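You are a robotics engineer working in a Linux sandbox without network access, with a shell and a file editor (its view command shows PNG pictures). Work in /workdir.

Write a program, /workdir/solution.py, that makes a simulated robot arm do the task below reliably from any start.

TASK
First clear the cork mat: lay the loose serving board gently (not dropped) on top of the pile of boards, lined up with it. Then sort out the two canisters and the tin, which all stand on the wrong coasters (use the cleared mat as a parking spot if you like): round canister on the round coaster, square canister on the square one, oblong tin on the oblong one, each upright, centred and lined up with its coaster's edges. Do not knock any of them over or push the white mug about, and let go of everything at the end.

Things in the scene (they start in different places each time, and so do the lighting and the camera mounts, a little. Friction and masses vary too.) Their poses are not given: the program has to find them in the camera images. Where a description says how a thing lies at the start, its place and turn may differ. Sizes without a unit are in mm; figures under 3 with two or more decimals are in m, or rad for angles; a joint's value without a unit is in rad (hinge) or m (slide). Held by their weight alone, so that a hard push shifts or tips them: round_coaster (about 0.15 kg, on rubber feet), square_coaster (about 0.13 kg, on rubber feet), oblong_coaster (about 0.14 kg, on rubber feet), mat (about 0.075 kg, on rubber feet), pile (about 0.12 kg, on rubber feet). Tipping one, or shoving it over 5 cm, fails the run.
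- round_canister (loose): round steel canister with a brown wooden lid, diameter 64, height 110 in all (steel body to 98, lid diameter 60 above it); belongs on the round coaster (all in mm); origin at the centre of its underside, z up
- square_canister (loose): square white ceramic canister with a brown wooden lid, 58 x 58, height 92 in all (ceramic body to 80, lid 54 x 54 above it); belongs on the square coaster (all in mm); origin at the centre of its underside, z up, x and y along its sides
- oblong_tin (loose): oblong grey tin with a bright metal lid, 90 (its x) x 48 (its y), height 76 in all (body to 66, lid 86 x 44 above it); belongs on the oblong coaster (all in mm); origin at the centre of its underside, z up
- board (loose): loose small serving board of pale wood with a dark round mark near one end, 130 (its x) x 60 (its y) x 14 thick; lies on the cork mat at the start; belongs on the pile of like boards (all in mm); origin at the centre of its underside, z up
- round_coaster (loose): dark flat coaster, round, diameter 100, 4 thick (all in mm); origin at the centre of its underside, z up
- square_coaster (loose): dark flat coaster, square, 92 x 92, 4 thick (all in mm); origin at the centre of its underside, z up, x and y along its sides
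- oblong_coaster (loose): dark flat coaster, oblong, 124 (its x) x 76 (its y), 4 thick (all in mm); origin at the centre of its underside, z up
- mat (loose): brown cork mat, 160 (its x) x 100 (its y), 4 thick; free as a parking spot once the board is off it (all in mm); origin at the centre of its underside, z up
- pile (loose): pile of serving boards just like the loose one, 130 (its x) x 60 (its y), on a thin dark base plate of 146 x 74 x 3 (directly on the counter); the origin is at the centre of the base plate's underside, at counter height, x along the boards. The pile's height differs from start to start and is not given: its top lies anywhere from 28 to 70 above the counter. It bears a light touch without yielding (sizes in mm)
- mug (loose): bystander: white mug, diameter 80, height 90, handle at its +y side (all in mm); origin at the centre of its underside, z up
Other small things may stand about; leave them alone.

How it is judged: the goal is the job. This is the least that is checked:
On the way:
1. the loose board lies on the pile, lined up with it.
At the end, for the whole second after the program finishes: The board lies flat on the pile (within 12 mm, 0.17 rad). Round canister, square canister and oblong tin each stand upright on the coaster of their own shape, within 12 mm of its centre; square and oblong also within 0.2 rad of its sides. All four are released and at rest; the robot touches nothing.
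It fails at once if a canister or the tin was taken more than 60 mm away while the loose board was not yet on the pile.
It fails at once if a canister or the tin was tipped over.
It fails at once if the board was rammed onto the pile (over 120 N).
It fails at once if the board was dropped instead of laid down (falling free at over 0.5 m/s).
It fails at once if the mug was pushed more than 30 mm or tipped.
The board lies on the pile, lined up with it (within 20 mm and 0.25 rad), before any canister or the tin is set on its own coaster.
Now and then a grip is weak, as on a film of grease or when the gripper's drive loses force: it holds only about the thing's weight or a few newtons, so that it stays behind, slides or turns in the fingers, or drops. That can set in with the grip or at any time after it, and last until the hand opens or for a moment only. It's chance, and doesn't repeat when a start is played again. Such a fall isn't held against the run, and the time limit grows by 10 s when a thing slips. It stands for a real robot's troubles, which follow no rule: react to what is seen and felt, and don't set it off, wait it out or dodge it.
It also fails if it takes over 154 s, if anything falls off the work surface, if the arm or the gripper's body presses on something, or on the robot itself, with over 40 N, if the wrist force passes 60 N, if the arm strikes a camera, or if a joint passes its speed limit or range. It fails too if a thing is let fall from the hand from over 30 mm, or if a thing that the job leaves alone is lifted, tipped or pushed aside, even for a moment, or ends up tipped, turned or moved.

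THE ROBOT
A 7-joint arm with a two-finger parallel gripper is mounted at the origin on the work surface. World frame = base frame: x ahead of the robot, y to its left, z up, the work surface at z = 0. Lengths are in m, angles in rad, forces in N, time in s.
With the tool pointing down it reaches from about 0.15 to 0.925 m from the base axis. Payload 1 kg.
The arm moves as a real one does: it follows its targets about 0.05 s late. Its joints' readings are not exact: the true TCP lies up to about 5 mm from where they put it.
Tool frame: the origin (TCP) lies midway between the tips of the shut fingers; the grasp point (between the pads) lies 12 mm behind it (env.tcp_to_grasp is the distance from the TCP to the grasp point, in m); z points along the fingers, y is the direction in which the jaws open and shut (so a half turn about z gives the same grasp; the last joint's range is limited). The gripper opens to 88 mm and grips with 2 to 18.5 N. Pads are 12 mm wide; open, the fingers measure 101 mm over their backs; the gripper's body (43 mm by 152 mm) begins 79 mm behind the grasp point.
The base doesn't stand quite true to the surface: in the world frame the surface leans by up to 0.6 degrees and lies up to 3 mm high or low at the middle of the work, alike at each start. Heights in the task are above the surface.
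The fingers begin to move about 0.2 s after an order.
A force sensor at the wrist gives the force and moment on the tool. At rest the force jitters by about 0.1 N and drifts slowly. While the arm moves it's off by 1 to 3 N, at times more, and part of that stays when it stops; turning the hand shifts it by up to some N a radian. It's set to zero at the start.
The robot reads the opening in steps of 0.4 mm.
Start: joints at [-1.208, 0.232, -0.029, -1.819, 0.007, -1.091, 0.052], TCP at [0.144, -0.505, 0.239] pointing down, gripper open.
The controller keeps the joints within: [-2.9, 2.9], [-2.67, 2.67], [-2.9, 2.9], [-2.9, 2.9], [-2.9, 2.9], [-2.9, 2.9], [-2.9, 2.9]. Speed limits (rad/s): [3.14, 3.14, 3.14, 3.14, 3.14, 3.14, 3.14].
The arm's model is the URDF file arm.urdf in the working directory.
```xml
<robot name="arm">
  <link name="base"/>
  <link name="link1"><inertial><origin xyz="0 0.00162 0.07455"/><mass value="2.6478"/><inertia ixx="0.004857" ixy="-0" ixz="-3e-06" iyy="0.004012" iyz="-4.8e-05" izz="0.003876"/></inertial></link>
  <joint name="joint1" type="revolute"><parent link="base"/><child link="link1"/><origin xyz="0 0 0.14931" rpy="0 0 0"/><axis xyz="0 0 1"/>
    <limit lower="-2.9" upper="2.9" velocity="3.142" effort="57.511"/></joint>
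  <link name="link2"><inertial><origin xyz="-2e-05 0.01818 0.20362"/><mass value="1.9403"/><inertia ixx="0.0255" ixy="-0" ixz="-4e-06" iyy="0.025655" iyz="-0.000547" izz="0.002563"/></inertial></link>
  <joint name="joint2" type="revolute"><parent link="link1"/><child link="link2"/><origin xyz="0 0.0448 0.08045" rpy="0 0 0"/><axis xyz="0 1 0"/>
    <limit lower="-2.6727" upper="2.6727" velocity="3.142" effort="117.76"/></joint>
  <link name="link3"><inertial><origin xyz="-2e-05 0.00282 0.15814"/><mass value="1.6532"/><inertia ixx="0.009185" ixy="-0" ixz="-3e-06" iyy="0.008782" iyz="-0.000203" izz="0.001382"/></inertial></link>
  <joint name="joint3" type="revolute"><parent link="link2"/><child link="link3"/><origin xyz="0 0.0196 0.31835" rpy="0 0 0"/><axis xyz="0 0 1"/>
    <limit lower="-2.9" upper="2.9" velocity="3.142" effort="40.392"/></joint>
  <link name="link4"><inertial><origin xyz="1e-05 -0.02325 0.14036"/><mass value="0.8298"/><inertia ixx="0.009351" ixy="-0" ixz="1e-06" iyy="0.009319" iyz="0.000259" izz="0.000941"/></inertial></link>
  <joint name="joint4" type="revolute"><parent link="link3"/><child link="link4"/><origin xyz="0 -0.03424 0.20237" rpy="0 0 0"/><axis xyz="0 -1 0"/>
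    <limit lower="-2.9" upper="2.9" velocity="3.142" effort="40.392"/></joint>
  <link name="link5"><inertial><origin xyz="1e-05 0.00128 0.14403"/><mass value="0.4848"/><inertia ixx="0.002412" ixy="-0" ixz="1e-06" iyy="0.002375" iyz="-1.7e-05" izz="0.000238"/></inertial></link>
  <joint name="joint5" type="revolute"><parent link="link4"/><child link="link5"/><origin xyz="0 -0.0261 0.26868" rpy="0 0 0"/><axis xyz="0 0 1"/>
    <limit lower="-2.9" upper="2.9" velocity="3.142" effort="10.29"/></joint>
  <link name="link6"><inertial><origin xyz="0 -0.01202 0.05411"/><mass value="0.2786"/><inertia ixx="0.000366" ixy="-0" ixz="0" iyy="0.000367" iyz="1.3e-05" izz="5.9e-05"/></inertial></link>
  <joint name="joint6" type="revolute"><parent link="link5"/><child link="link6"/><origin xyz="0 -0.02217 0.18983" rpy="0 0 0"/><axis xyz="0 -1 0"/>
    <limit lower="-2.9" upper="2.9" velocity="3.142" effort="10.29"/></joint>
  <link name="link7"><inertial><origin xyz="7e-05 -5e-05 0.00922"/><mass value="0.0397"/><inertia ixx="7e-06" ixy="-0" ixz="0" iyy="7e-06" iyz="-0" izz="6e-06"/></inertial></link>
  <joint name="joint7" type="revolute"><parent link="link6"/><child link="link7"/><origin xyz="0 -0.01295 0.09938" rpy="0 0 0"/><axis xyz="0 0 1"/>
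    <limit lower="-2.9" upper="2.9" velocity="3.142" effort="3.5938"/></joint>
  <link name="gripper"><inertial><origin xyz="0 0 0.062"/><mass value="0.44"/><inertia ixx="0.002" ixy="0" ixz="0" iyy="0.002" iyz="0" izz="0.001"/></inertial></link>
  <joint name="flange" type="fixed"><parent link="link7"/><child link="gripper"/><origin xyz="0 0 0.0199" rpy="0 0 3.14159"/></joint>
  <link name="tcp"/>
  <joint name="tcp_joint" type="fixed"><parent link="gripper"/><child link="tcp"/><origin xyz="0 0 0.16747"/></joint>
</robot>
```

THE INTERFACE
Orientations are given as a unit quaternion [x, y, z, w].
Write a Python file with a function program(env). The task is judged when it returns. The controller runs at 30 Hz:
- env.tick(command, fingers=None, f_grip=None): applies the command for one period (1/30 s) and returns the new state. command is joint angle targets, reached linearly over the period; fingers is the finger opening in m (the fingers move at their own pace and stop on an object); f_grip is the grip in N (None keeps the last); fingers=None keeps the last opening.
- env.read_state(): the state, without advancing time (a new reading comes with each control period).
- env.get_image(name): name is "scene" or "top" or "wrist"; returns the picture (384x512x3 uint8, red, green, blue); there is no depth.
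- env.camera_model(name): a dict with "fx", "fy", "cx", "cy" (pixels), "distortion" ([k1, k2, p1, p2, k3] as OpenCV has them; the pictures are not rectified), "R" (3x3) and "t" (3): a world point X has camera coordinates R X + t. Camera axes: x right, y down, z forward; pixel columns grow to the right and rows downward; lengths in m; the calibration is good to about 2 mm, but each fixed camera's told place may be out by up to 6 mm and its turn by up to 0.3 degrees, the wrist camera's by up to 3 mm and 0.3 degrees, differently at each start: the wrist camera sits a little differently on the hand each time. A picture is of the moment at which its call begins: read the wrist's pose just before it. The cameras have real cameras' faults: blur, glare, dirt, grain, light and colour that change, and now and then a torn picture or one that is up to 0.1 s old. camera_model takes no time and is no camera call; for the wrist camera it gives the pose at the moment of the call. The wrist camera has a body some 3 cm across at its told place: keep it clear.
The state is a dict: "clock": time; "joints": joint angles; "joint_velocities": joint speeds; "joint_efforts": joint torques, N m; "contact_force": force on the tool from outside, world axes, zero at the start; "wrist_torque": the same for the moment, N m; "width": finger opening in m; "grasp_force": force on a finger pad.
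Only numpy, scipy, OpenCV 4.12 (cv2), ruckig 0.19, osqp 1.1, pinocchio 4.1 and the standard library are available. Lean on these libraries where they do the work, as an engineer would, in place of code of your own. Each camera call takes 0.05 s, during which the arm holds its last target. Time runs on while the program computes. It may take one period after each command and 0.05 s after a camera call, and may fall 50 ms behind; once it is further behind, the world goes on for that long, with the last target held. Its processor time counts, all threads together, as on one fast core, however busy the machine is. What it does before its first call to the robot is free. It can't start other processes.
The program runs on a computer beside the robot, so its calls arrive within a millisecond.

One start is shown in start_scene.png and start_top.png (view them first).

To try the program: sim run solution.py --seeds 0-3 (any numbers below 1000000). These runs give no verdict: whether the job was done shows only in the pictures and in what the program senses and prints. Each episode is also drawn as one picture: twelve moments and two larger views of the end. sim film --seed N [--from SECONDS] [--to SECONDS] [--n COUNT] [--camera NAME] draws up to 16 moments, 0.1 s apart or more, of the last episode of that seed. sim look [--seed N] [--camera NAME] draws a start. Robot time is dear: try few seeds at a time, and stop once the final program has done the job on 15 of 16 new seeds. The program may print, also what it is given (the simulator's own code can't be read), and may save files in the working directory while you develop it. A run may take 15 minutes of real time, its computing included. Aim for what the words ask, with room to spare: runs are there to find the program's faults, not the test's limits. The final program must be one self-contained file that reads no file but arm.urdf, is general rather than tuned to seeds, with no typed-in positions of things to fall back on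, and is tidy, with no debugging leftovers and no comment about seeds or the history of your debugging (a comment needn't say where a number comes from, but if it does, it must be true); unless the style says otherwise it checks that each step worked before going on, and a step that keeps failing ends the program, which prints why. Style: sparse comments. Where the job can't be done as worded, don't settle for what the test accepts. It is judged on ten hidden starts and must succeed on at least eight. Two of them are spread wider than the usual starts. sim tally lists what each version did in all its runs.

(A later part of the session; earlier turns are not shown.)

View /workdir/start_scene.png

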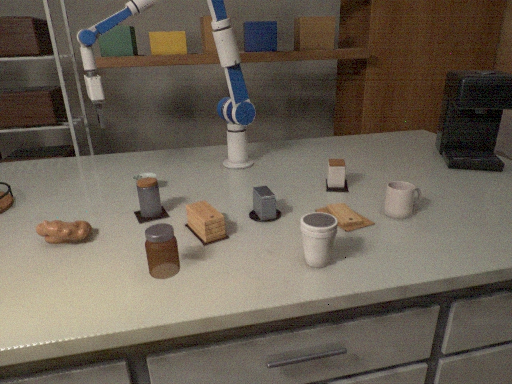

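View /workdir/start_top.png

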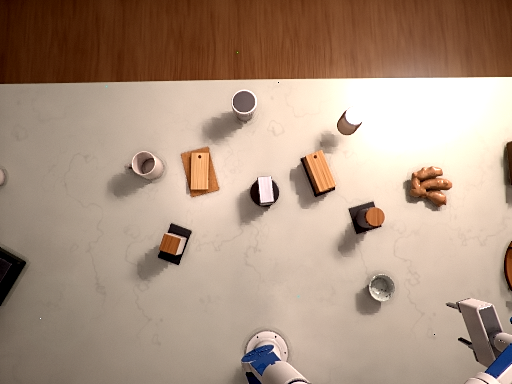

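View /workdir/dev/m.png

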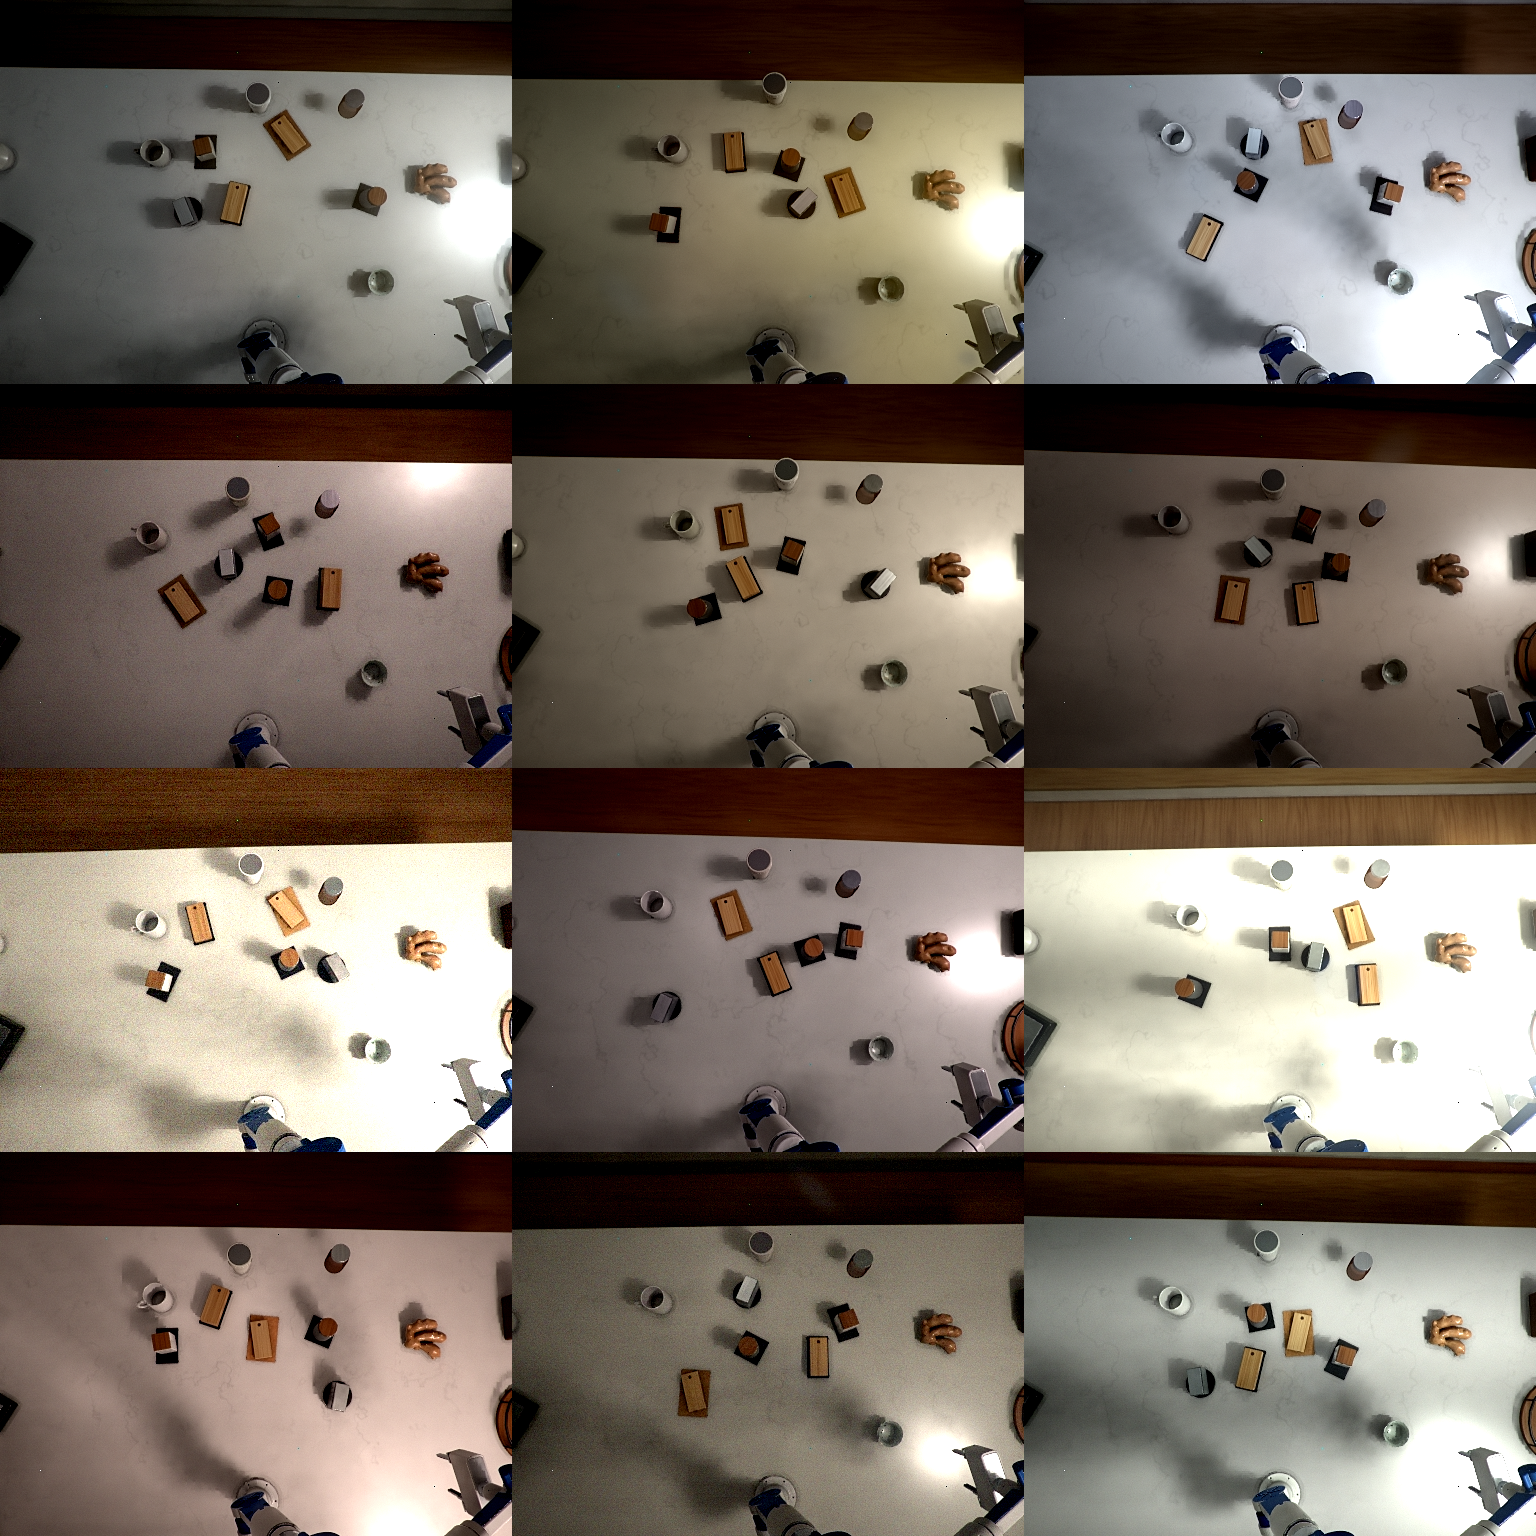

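```bash
cd /workdir; mkdir -p dev/data; cat > dev/collect.py <<'E'
import numpy as np, pinocchio as pin, pickle, time, os
from ruckig import Ruckig, InputParameter, Trajectory
m=pin.buildModelFromUrdf('arm.urdf'); d=m.createData(); f=m.getFrameId('tcp')
def fk(q):
    pin.framesForwardKinematics(m,d,q); return d.oMf[f].copy()
def Rd(y):
    c,s=np.cos(y),np.sin(y); return np.array([[c,s,0],[s,-c,0],[0,0,-1.]])
def ik(p,q):
    q=q.copy()
    for _ in range(20):
        T=fk(q); e=np.r_[p[:3]-T.translation,pin.log3(Rd(p[3])@T.rotation.T),-q[2]*.2]
        if np.abs(e[:6]).max()<1e-6: break
        J=pin.computeFrameJacobian(m,d,q,f,pin.LOCAL_WORLD_ALIGNED)
        q+=np.linalg.solve(np.vstack([J,np.eye(7)[2]]),e)
    return q
def program(env):
    s=env.read_state(); q=np.array(s['joints']); T=fk(q)
    p=np.r_[T.translation,np.arctan2(T.rotation[1,0],T.rotation[0,0])]
    out=[]
    def snap(n):
        s=env.read_state(); c=env.camera_model(n); out.append((n,c,env.get_image(n),s))
    for i in range(3): snap('top'); snap('scene')
    def move(g):
        nonlocal p,q
        i=InputParameter(4); i.current_position=list(p); i.target_position=list(g)
        i.max_velocity=[.5,.5,.4,1.5]; i.max_acceleration=[1.2,1.2,1.2,4]; i.max_jerk=[6,6,6,20]
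        t=Trajectory(4); Ruckig(4).calculate(i,t)
        for k in np.arange(1/30,t.duration+1/30,1/30):
            q=ik(np.array(t.at_time(min(k,t.duration))[0]),q); env.tick(q)
        p=np.array(g)
        for k in range(9):
            s=env.tick(q)
            if k in(2,5,8): print(k,np.round((fk(s['joints']).translation-p[:3])*1e3,1),np.round(s['contact_force'],2),end=' ')
        print()
    for g in ([.5,-.25,.3,0],[.55,0,.3,0],[.5,.25,.3,0]):
        move(g); snap('wrist'); snap('wrist')
    n=len(os.listdir('dev/data'))
    pickle.dump(out,open(f'dev/data/{time.time_ns()}.pkl','wb'))
E
sim run dev/collect.py --seeds 0-1; ls dev/data
cat > dev/show.py <<'E'
import pickle,glob,cv2,numpy as np,sys
rows=[]
for f in sorted(glob.glob('dev/data/*'))[int(sys.argv[1]):int(sys.argv[2])]:
    o=pickle.load(open(f,'rb')); rows.append(np.hstack([o[i][2] for i in (10,8,6)]))
cv2.imwrite('dev/m.png',np.vstack(rows)[...,::-1])
E
python3 dev/show.py 0 2
```

View /workdir/dev/m.png

```text
seed 0: ran (6.6 s)
  peaks (forces smoothed over 0.04 s; joint_speed as a share of its limit): {'wrist_N': 0.81, 'joint_speed': 0.3}
  printed:
    2 [-0.   1.1  0.5] [-0.75 -0.33 -0.17] 5 [-0.   0.9  0.1] [-0.7  -0.4  -0.23] 8 [-0.1  0.8 -0.2] [-0.76 -0.36 -0.35] 
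    2 [ 0.2 -0.3 -0.2] [-1.07 -0.32  0.06] 5 [ 0.2 -0.3 -0.2] [-1.01 -0.29 -0.07] 8 [ 0.2 -0.3 -0.2] [-1.2  -0.36 -0.18] 
    2 [-0.3  0.9  0. ] [-0.94 -0.37 -0.11] 5 [-0.3  0.9  0. ] [-1.   -0.46 -0.22] 8 [-0.2  0.9  0. ] [-1.03 -0.48 -0.27] 
seed 1: ran (6.6 s)
  peaks (forces smoothed over 0.04 s; joint_speed as a share of its limit): {'wrist_N': 0.81, 'joint_speed': 0.3}
  printed:
    2 [-0.   1.1  0.5] [0.01 0.83 0.31] 5 [-0.   0.9  0.1] [0.11 0.83 0.1 ] 8 [-0.1  0.8 -0.2] [0.07 0.8  0.  ] 
    2 [ 0.2 -0.3 -0.2] [0.1  0.76 0.12] 5 [ 0.2 -0.3 -0.2] [0.02 0.76 0.03] 8 [ 0.2 -0.3 -0.2] [ 0.26  0.8  -0.02] 
    2 [-0.3  0.9  0. ] [0.22 0.54 0.2 ] 5 [-0.2  0.9  0. ] [0.33 0.69 0.01] 8 [-0.2  0.9  0. ] [0.27 0.75 0.15] 
seed 0 drawn, picture: /workdir/pics/film_3_0.png
seed 1 drawn, picture: /workdir/pics/film_3_1.png
2 run
1799217943362507074.pkl
1799217943454639829.pkl
```

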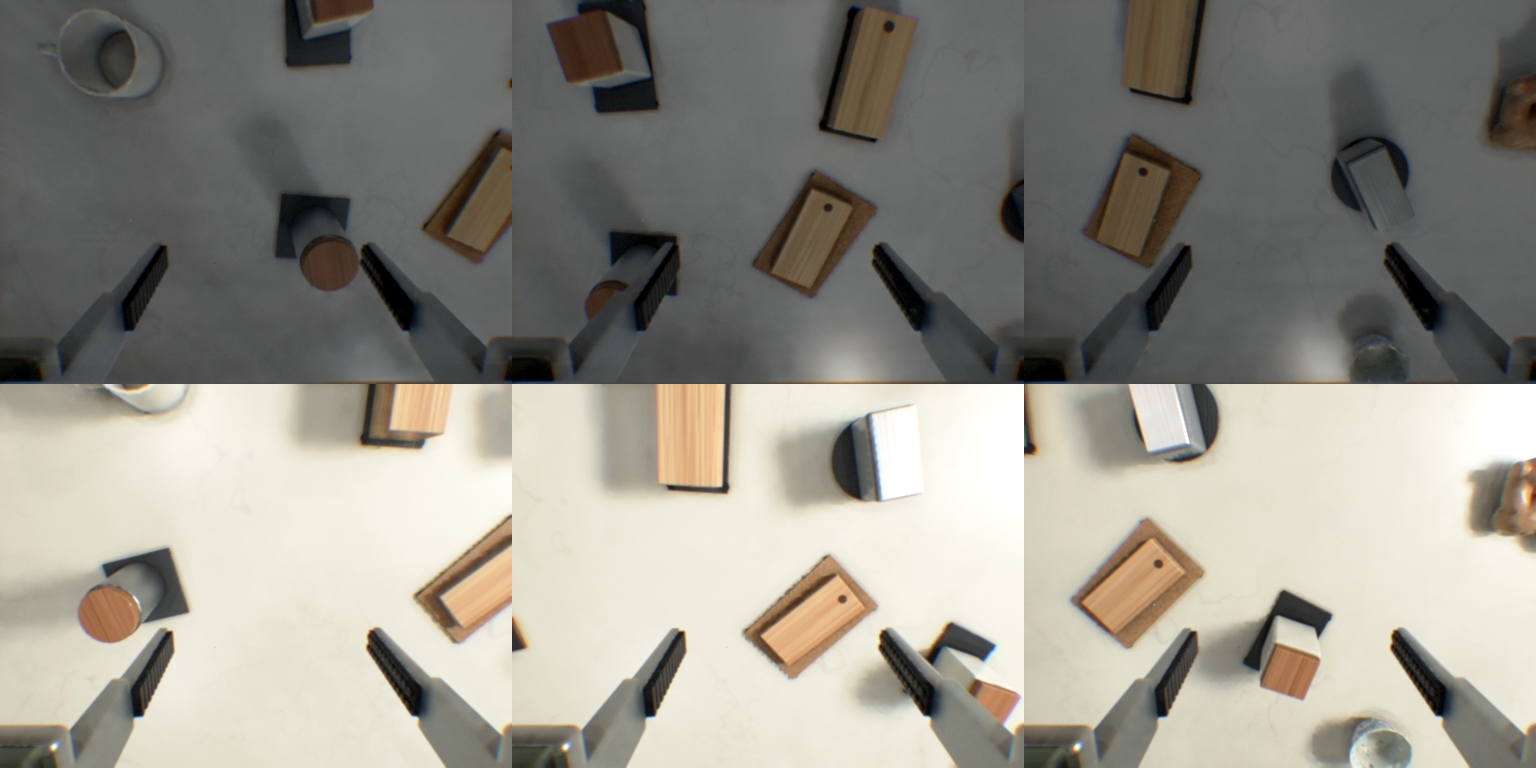

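```bash
cd /workdir; sed -i 's/(\[.5,-.25,.3,0\],\[.55,0,.3,0\],\[.5,.25,.3,0\])/([.55,-.24,.36,0],[.59,0,.36,0],[.55,.24,.36,0])/; s/            if k in(2,5,8).*//; s/^        print()//' dev/collect.py; sim run dev/collect.py --seeds 2-11 | tail -1; python3 dev/show.py 2 7
python3 - <<'E'
import sys; sys.path.insert(0,'dev')
from collect import *
import glob
np.set_printoptions(precision=2,suppress=True)
for fn in sorted(glob.glob('dev/data/*'))[:4]:
    for n,c,im,s in pickle.load(open(fn,'rb'))[6::2]:
        T=fk(s['joints']);R=c['R'];t=c['t']
        print(np.degrees(pin.log3(T.rotation.T@R.T)), 1e3*T.rotation.T@(-R.T@t-T.translation))
    print()
E
```

View /workdir/dev/m.png

```text
10 run
[-11.43 -11.42  89.54] [  66.45   -4.59 -147.67]
[-11.43 -11.42  89.54] [  66.45   -4.59 -147.67]
[-11.43 -11.42  89.54] [  66.45   -4.59 -147.67]

[-11.43 -11.42  89.54] [  66.45   -4.59 -147.67]
[-11.43 -11.42  89.54] [  66.45   -4.59 -147.67]
[-11.43 -11.42  89.54] [  66.45   -4.59 -147.67]

[-11.43 -11.42  89.54] [  66.45   -4.59 -147.67]
[-11.43 -11.42  89.54] [  66.45   -4.59 -147.67]
[-11.43 -11.42  89.54] [  66.45   -4.59 -147.67]

[-11.43 -11.42  89.54] [  66.45   -4.59 -147.67]
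[-11.43 -11.42  89.54] [  66.45   -4.59 -147.67]
[-11.43 -11.42  89.54] [  66.45   -4.59 -147.67]
```

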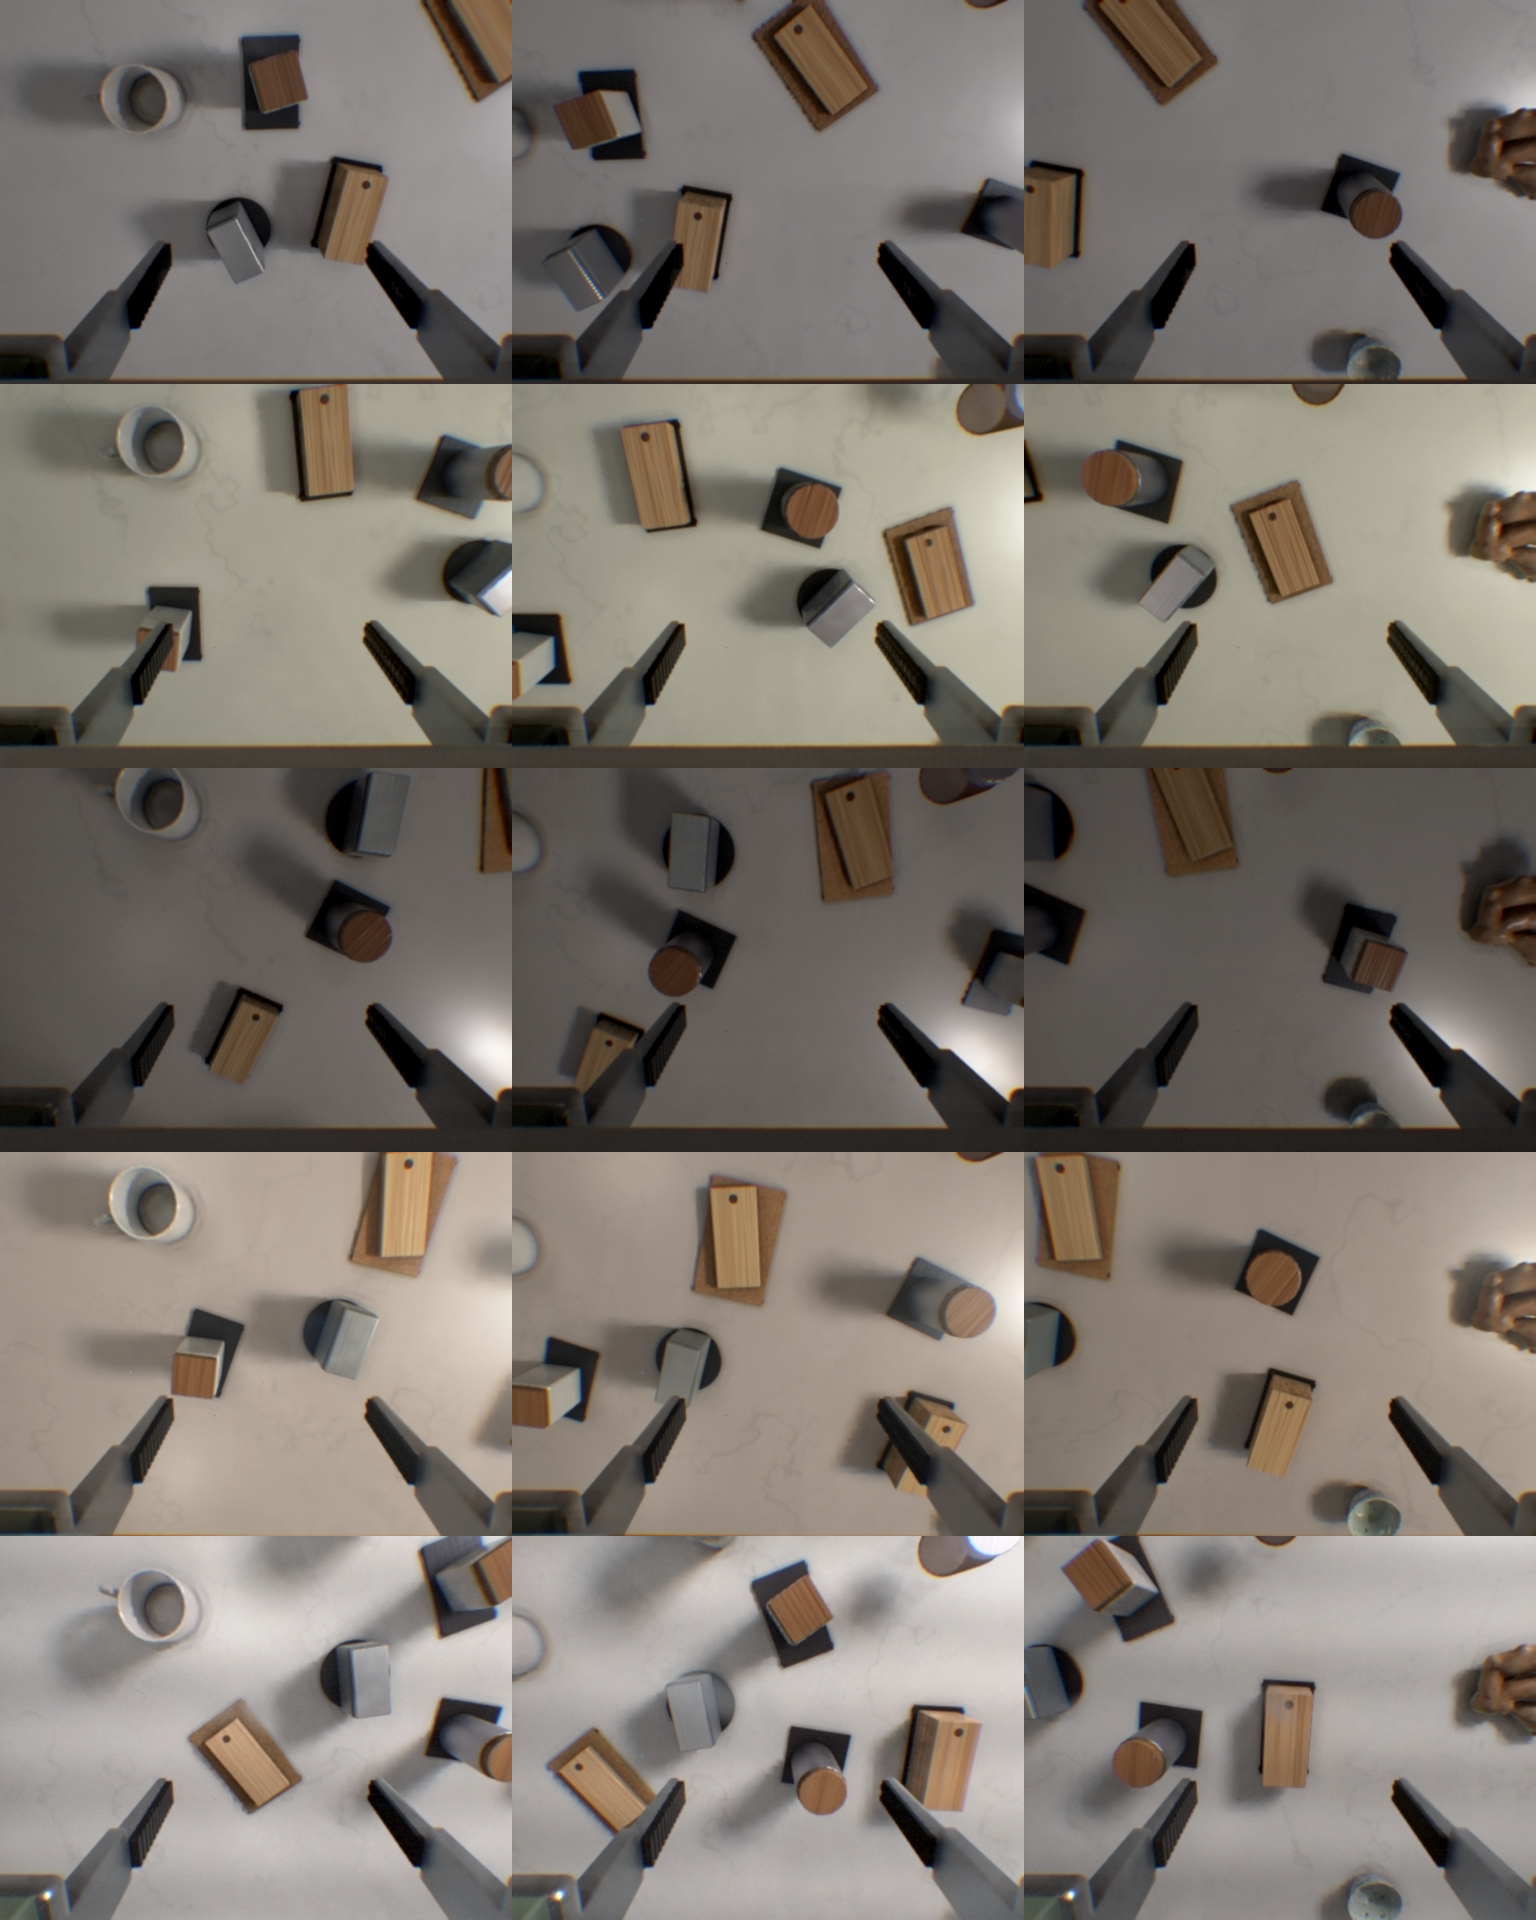

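```bash
cd /workdir; cat > dev/vision.py <<'E'
"""Lay the serving board on the pile, then put each container on the coaster of its shape."""
import itertools
from collections import namedtuple

import cv2
import numpy as np
import pinocchio as pin
from ruckig import InputParameter, Ruckig, Trajectory
from scipy import fft, ndimage

cv2.setNumThreads(1)

# ---------------------------------------------------------------- things

Layer = namedtuple("Layer", "hx hy z0 z1")
WORK_AREA = (0.18, 0.84, -0.56, 0.56)
FLAT = 0.004


class Thing:
    """Upright prisms of known size. The pose is x, y, z, yaw and pitch about the thing's own y."""

    def __init__(self, name, layers_mm, period, wood=0, dark=False):
        self.name = name
        self.layers = [Layer(a / 2e3, b / 2e3, lo / 1e3, hi / 1e3) for a, b, lo, hi in layers_mm]
        self.period = period
        self.round = period == 0
        self.wood = wood
        self.dark = dark
        self.height = self.layers[-1].z1
        self.hx, self.hy = self.layers[0][:2]
        self.radius = self.hx if self.round else np.hypot(self.hx, self.hy)
        self.pose = None

    @property
    def top(self):
        return self.pose[2] + self.height

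    def outline(self, layer, step):
        """Points round a layer, with their outward normals."""
        if self.round:
            a = np.linspace(0, 2 * np.pi, int(2 * np.pi * layer.hx / step), endpoint=False)
            normals = np.c_[np.cos(a), np.sin(a)]
            return normals * layer.hx, normals
        points, normals = [], []
        half = np.array([layer.hx, layer.hy])
        for normal in np.array([[1, 0], [0, 1], [-1, 0], [0, -1]]):
            along = np.abs(normal[::-1]) * half
            count = max(2, int(2 * along.sum() / step))
            points += [normal * half + s * along for s in (np.arange(count) + 0.5) * 2 / count - 1]
            normals += [normal] * count
        return np.array(points), np.array(normals, float)

    def edges(self, eye, step=0.004):
        """Edge points, tangents and weights for a camera at eye, all in the thing's frame."""
        rows = []
        for layer in self.layers:
            xy, normals = self.outline(layer, step)
            flat, ones = np.zeros(len(xy)), np.ones(len(xy))
            tangents = np.c_[-normals[:, 1], normals[:, 0], flat]
            facing = ((eye[:2] - xy) * normals).sum(1) > 0
            rim = np.c_[xy, flat + layer.z1, tangents, ones * (1 if layer is self.layers[-1] else 0.4)]
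            rows.append(rim)
            if layer.z1 - layer.z0 < 0.02:
                continue
            rows.append(np.c_[xy, flat + layer.z0, tangents, 0.6 * ones][facing])
            if self.round:
                spread = np.arccos(min(1, layer.hx / max(np.hypot(*eye[:2]), 1e-6)))
                angles = np.arctan2(eye[1], eye[0]) + np.array([-spread, spread])
                uprights = layer.hx * np.c_[np.cos(angles), np.sin(angles)]
            else:
                uprights = np.array(list(itertools.product((-1, 1), (-1, 1)))) * layer[:2]
            slant = np.sin(np.arctan2(np.hypot(*eye[:2]), eye[2]))
            heights = np.linspace(layer.z0, layer.z1, int(slant * (layer.z1 - layer.z0) / step) + 2)[1:-1]
            rows += [np.array([[*u, z, 0, 0, 1, 0.6]]) for u in uprights for z in heights]
        rows = np.vstack(rows)
        rows = rows[~self.hides(eye, rows[:, :3], -0.0005)]
        return rows[:, :3], rows[:, 3:6], rows[:, 6]

    def hides(self, eye, points, margin):
        """Which points (in the thing's frame) it hides from eye."""
        ray = eye - points
        ray = np.where(np.abs(ray) < 1e-9, 1e-9, ray)
        hidden = np.zeros(len(points), bool)
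        for layer in self.layers:
            a = (np.array([-layer.hx - margin, -layer.hy - margin, layer.z0]) - points) / ray
            b = (np.array([layer.hx + margin, layer.hy + margin, layer.z1 - 1e-4]) - points) / ray
            enter = np.maximum(np.minimum(a, b).max(1), 0)
            leave = np.maximum(a, b).min(1)
            hit = enter < leave
            if self.round:
                nearest = -(points[:, :2] * ray[:, :2]).sum(1) / (ray[:, :2] ** 2).sum(1)
                at = points[:, :2] + np.clip(nearest, enter, leave)[:, None] * ray[:, :2]
                hit &= np.hypot(*at.T) < layer.hx + margin
            hidden |= hit
        return hidden

    def distance(self, xy, pose=None):
        """Distance of points from the footprint, negative inside."""
        pose = self.pose if pose is None else pose
        local = (xy - pose[:2]) @ rotation(pose)[:2, :2]
        if self.round:
            return np.linalg.norm(local, axis=-1) - self.hx
        beyond = np.abs(local) - [self.hx, self.hy]
        return np.linalg.norm(np.maximum(beyond, 0), axis=-1) + np.minimum(beyond.max(-1), 0)


def rotation(pose):
    c, s, cp, sp = np.cos(pose[..., 3]), np.sin(pose[..., 3]), np.cos(pose[..., 4]), np.sin(pose[..., 4])
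    entries = [c * cp, -s, c * sp, s * cp, c, s * sp, -sp, 0 * c, cp]
    return np.stack(entries, -1).reshape(pose.shape[:-1] + (3, 3))


def to_local(pose, points):
    return (points - pose[:3]) @ rotation(pose)


def to_world(pose, points):
    return points @ np.swapaxes(rotation(pose), -1, -2) + pose[..., None, :3]


def wrap(angle, period=2 * np.pi):
    return (angle + period / 2) % period - period / 2 if period else 0 * angle


# ---------------------------------------------------------------- vision

class View:
    """A picture with its camera and a mask of the pixels that the robot leaves free."""

    def __init__(self, image, camera, robot_hulls=()):
        self.image = image
        self.camera = camera
        self.R, self.t = np.array(camera["R"]), np.array(camera["t"])
        self.eye = -self.R.T @ self.t
        self.free = np.zeros(image.shape[:2], np.uint8)
        self.free[4:-4, 4:-4] = 1
        for points in robot_hulls:
            hull = cv2.convexHull(self.project(points).astype(np.int32))
            cv2.fillConvexPoly(self.free, hull, 0)
        smooth = cv2.GaussianBlur(image.astype(np.float32), (0, 0), 0.8)
        counter = np.median(smooth[96:288:4, 64:-64:4].reshape(-1, 3), 0)
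        self.tone = np.log(smooth / counter + 0.2)
        self.tensor = edge_tensor(self.tone)
        self.noise = max(0.012, 2.5 * np.sqrt(np.median(self.tensor[::4, ::4, 0] + self.tensor[::4, ::4, 2])))

    def project(self, points):
        c = self.camera
        k1, k2, p1, p2, k3 = c["distortion"]
        p = points @ self.R.T + self.t
        depth = np.maximum(p[..., 2], 0.01)
        x, y = np.clip(p[..., 0] / depth, -1.1, 1.1), np.clip(p[..., 1] / depth, -1.1, 1.1)
        r2 = np.minimum(x * x + y * y, 1.2)
        radial = 1 + r2 * (k1 + r2 * (k2 + r2 * k3))
        u = x * radial + 2 * p1 * x * y + p2 * (r2 + 2 * x * x)
        v = y * radial + 2 * p2 * x * y + p1 * (r2 + 2 * y * y)
        return np.stack([c["fx"] * u + c["cx"], c["fy"] * v + c["cy"]], -1).astype(np.float32)

    def sample(self, field, points):
        pixels = self.project(points)
        values = cv2.remap(field, pixels.reshape(-1, *pixels.shape[-2:]), None, cv2.INTER_LINEAR)
        return values.reshape(points.shape[:-1] + field.shape[2:])


def gradients(image):
    return cv2.Scharr(image, cv2.CV_32F, 1, 0) / 32, cv2.Scharr(image, cv2.CV_32F, 0, 1) / 32


def edge_tensor(tone):
    """Products xx, xy, yy of the gradients of brightness and colour."""
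    mix = np.array([[1 / 3, 1 / 3, 1 / 3], [0.8, 0, -0.8]], np.float32)
    gx, gy = gradients(cv2.transform(tone, mix))
    return np.dstack([p[..., 0] + p[..., 1] for p in (gx * gx, gx * gy, gy * gy)])


def woodiness(tone):
    return np.clip((tone[..., 0] - tone[..., 2] - 0.08) / 0.15, 0, 1)


def plane(area, cell, z):
    xs, ys = np.arange(area[0], area[1], cell), np.arange(area[2], area[3], cell)
    return np.dstack([*np.meshgrid(xs, ys, indexing="ij"), np.full((len(xs), len(ys)), z)])


def templates(thing, yaws, cell):
    """Per yaw: filters for edge direction (2), dark-to-light edges (2), wood, and outline length."""
    layer = thing.layers[-1]
    half = int(thing.radius / cell) + 2
    xy, normals = thing.outline(layer, cell / 2)
    grid = (np.dstack(np.mgrid[-half:half + 1, -half:half + 1]) * cell).reshape(-1, 2)
    result = np.zeros((len(yaws), 6, 2 * half + 1, 2 * half + 1), np.float32)
    for filters, yaw in zip(result, yaws):
        pose = np.array([0, 0, 0, yaw, 0])
        turn = rotation(pose)[:2, :2]
        i, j = (np.round(xy @ turn.T / cell).astype(int) + half).T
        ni, nj = (normals @ turn.T).T
        weights = (0, 0, nj, ni) if thing.dark else (nj * nj - ni * ni, 2 * ni * nj, 0, 0)
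        for channel, weight in zip((0, 1, 2, 3, 5), weights + (1,)):
            np.add.at(filters[channel], (i, j), weight / len(xy))
        inside = (thing.distance(grid, pose) < -0.005).reshape(filters.shape[1:])
        filters[4] = thing.wood * 0.5 * inside / inside.sum()
    return result


def search(thing, views, area, z, others=(), cell=0.003):
    """Match the top face's outline over an area in all views; returns the best score and pose."""
    yaws = np.arange(0, thing.period or 0.01, np.pi / 30)
    filters = templates(thing, yaws, cell)
    half = filters.shape[-1] // 2
    grid = plane(np.array(area) + half * cell * np.array([-1, 1, -1, 1]), cell, z + thing.height)
    shape = [fft.next_fast_len(n, True) for n in grid.shape[:2]]
    used = [c for c in range(5) if filters[:, c].any()]
    spectra = fft.rfft2(filters[:, used + [5]], shape).conj()
    rows, cols = grid.shape[0] - 2 * half, grid.shape[1] - 2 * half
    total, seen = 0, 0.5
    for view in views:
        free = view.sample(view.free, grid).astype(np.float32)
        tone = view.sample(view.tone, grid)
        xx, xy, yy = np.moveaxis(edge_tensor(tone), -1, 0)
        gx, gy = gradients(tone[..., 1].copy())
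        floor = 1.5 * view.noise
        power, length = xx + yy + floor ** 2, np.hypot(gx, gy) + floor
        wood = woodiness(tone) - (thing.wood > 0)
        fields = np.array([(xx - yy) / power, 2 * xy / power, gx / length, gy / length, wood])[used]
        match = fft.irfft2((spectra[:, :-1] * fft.rfft2(fields * free, shape)).sum(1), shape)[:, :rows, :cols]
        cover = fft.irfft2(spectra[0, -1] * fft.rfft2(free, shape), shape)[:rows, :cols]
        slack = np.ones((3, 3) if len(views) > 1 else (1, 1), np.uint8)
        total = total + np.array([cv2.dilate(m, slack) for m in match])
        seen = seen + cover
    score = total / seen
    centres = grid[half:half + rows, half:half + cols]
    for other in others:
        score[:, other.distance(centres[..., :2]) < thing.hy - 0.012] = -1
    k, i, j = np.unravel_index(score.argmax(), score.shape)
    return score[k, i, j], np.array([*centres[i, j, :2], z, yaws[k], 0])


def edge_scorer(thing, pose, view, others):
    """A function that rates poses near pose by the contrast across the edges seen there."""
    points, tangents, weights = thing.edges(to_local(pose, view.eye))
    world = to_world(pose, points)
    keep = view.sample(view.free, world) > 0
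    for other in others:
        keep &= ~other.hides(to_local(other.pose, view.eye), to_local(other.pose, world), 0.003)
    if keep.sum() < 12:
        return lambda poses: np.zeros(len(poses))
    along = view.project(to_world(pose, points + 0.002 * tangents)) - view.project(world)
    tx, ty = (along / (np.linalg.norm(along, axis=1, keepdims=True) + 1e-6))[keep].T
    points, weights = points[keep], weights[keep] / max(weights[keep].sum(), 0.4 * weights.sum())

    def rate(poses):
        xx, xy, yy = np.moveaxis(view.sample(view.tensor, to_world(poses, points)), -1, 0)
        across = np.sqrt(np.abs(xx * ty * ty - 2 * xy * tx * ty + yy * tx * tx))
        lengthwise = np.sqrt(np.abs(xx + yy - across ** 2))
        contrast = np.maximum(across - lengthwise, 0)
        return contrast / (contrast + 2 * view.noise) @ weights

    return rate


def fit(thing, pose, views, reach, others=()):
    """Fit the edge model within about reach (per pose entry) of pose; returns score and pose."""
    unit = np.array([0.002, 0.002, 0.004, 0.05, 0.06])
    reach = np.array(reach, float) * [1, 1, 1, not thing.round, 1]
    counts = np.round(reach / unit)
    stencil = np.array(list(itertools.product(*[(-1, 0, 1) if r else (0,) for r in reach])))
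    trials = pose + unit * np.array(list(itertools.product(*[np.arange(-n, n + 1) for n in counts])))
    for scale in (1, 0.5, 0.5, 0.5, 0.25, 0.25, 0.25, 0.1, 0.1, 0):
        if scale in (1, 0.5):
            scorers = [edge_scorer(thing, pose, view, others) for view in views]
        scores = np.mean([rate(trials) for rate in scorers], 0)
        pose = trials[scores.argmax()]
        trials = pose + scale * unit * stencil
    return scores.max(), pose


def hand_hulls(tool, width):
    """Corner points of volumes that cover the fingers and the hand."""
    hulls = []
    for side in (-1, 1):
        sections = ((0.005, 0.008, -0.004, 0.009), (-0.045, 0.013, -0.004, 0.014), (-0.075, 0.016, -0.004, 0.016))
        hulls.append([(s * x, side * (width / 2 + y), z)
                      for z, x, *ys in sections for y in ys for s in (-1, 1)])
    hulls.append([(x, y, z) for x in (-0.02, 0.024) for y in (-0.08, 0.08) for z in (-0.088, -0.1)])
    return [np.array(h) @ tool.rotation.T + tool.translation for h in hulls]


E
cat > dev/t1.py <<'E'
import sys,glob,pickle,time; sys.path.insert(0,'dev')
from vision import *
from collect import fk
np.set_printoptions(precision=3,suppress=True)
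def draw(im,v,t,col=(0,255,0),S=1):
    p,_,w=t.edges(to_local(t.pose,v.eye))
    for u in v.project(to_world(t.pose,p)): cv2.circle(im,tuple(np.round((u+.5)*S-.5).astype(int)),0,col,-1)
def load(fn):
    o=pickle.load(open(fn,'rb'))
    top=View(np.median([o[i][2] for i in(0,2,4)],0).astype(np.uint8),o[0][1])
    sc=View(np.median([o[i][2] for i in(1,3,5)],0).astype(np.uint8),o[1][1])
    return top,sc,[View(o[i][2],o[i][1],hand_hulls(fk(o[i][3]['joints']),.088)) for i in (6,8,10)]
if __name__=='__main__':
  ims=[]
  for fn in sorted(glob.glob('dev/data/*')):
    top,sc,W=load(fn); V=[top]+W
    T=[Thing('rc',[(64,64,0,98),(60,60,98,110)],0,1),Thing('sc',[(58,58,0,80),(54,54,80,92)],np.pi/2,1),Thing('tin',[(90,48,0,66),(86,44,66,76)],np.pi,-1),
     Thing('board',[(130,60,0,14)],np.pi,1),Thing('mat',[(160,100,0,4)],np.pi,1,True),Thing('base',[(146,74,0,3)],np.pi,1,True),
     Thing('rco',[(100,100,0,4)],0,0,True),Thing('sco',[(92,92,0,4)],np.pi/2,0,True),Thing('oco',[(124,76,0,4)],np.pi,0,True)]
    t0=time.process_time(); line=''
    for t in T:
        s,t.pose=search(t,V,WORK_AREA,0 if t.dark else .004)
        s2,p2=search(t,V,WORK_AREA,0 if t.dark else .004,[t])
        line+=f'{t.name} {s:.2f}/{s2:.2f} '
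    print(line,round(time.process_time()-t0,1),np.array([v.noise for v in V]))
    im=cv2.resize(top.image,None,fx=2,fy=2)
    for t in T: draw(im,top,t,(0,255,255) if t.dark else (0,255,0),2)
    ims.append(im[130:600,200:860])
  cv2.imwrite('dev/m.png',np.vstack([np.hstack(ims[i:i+3]) for i in range(0,12,3)])[...,::-1])
  im=W[0].image.copy(); im[W[0].free==0]//=2;cv2.imwrite('dev/m2.png',im[...,::-1])
E
OMP_NUM_THREADS=1 python3 dev/t1.py
```

View /workdir/dev/m.png

View /workdir/dev/m2.png

```text
rc 0.71/0.50 sc 0.67/0.40 tin 0.55/0.37 board 0.81/0.65 mat 0.75/0.46 base 0.54/0.40 rco 0.60/0.57 sco 0.69/0.52 oco 0.68/0.53  2.7 [0.016 0.012 0.013 0.012]
rc 0.74/0.54 sc 0.64/0.37 tin 0.65/0.47 board 0.79/0.54 mat 0.77/0.42 base 0.41/0.38 rco 0.51/0.47 sco 0.59/0.58 oco 0.62/0.53  2.5 [0.016 0.012 0.012 0.012]
rc 0.70/0.49 sc 0.70/0.44 tin 0.62/0.44 board 0.76/0.57 mat 0.78/0.46 base 0.49/0.42 rco 0.55/0.51 sco 0.65/0.53 oco 0.70/0.55  2.5 [0.018 0.012 0.012 0.012]
rc 0.77/0.51 sc 0.67/0.46 tin 0.67/0.38 board 0.72/0.72 mat 0.71/0.46 base 0.58/0.58 rco 0.60/0.59 sco 0.71/0.54 oco 0.65/0.48  2.6 [0.021 0.012 0.012 0.012]
rc 0.78/0.46 sc 0.60/0.46 tin 0.65/0.42 board 0.71/0.70 mat 0.67/0.42 base 0.59/0.47 rco 0.59/0.55 sco 0.70/0.49 oco 0.67/0.57  2.7 [0.014 0.014 0.014 0.013]
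rc 0.70/0.51 sc 0.70/0.39 tin 0.60/0.37 board 0.81/0.61 mat 0.61/0.36 base 0.41/0.36 rco 0.60/0.52 sco 0.69/0.51 oco 0.59/0.54  2.7 [0.037 0.012 0.012 0.012]
rc 0.82/0.53 sc 0.71/0.44 tin 0.65/0.34 board 0.76/0.58 mat 0.71/0.38 base 0.52/0.39 rco 0.55/0.49 sco 0.65/0.48 oco 0.69/0.52  2.6 [0.029 0.013 0.014 0.012]
rc 0.75/0.53 sc 0.73/0.45 tin 0.65/0.39 board 0.77/0.65 mat 0.77/0.46 base 0.55/0.47 rco 0.63/0.57 sco 0.67/0.58 oco 0.73/0.55  2.6 [0.016 0.012 0.012 0.012]
rc 0.75/0.46 sc 0.70/0.43 tin 0.68/0.32 board 0.74/0.72 mat 0.72/0.49 base 0.48/0.40 rco 0.55/0.55 sco 0.65/0.58 oco 0.69/0.54  2.7 [0.022 0.012 0.012 0.012]
rc 0.73/0.46 sc 0.66/0.42 tin 0.51/0.35 board 0.73/0.68 mat 0.61/0.47 base 0.47/0.44 rco 0.61/0.50 sco 0.67/0.47 oco 0.58/0.53  2.7 [0.028 0.012 0.012 0.012]
rc 0.67/0.45 sc 0.72/0.45 tin 0.67/0.33 board 0.75/0.72 mat 0.65/0.35 base 0.47/0.44 rco 0.53/0.51 sco 0.61/0.50 oco 0.74/0.50  2.6 [0.014 0.012 0.012 0.012]
rc 0.78/0.54 sc 0.71/0.48 tin 0.58/0.37 board 0.83/0.73 mat 0.71/0.49 base 0.52/0.48 rco 0.55/0.54 sco 0.66/0.51 oco 0.69/0.53  2.7 [0.018 0.012 0.012 0.012]
```

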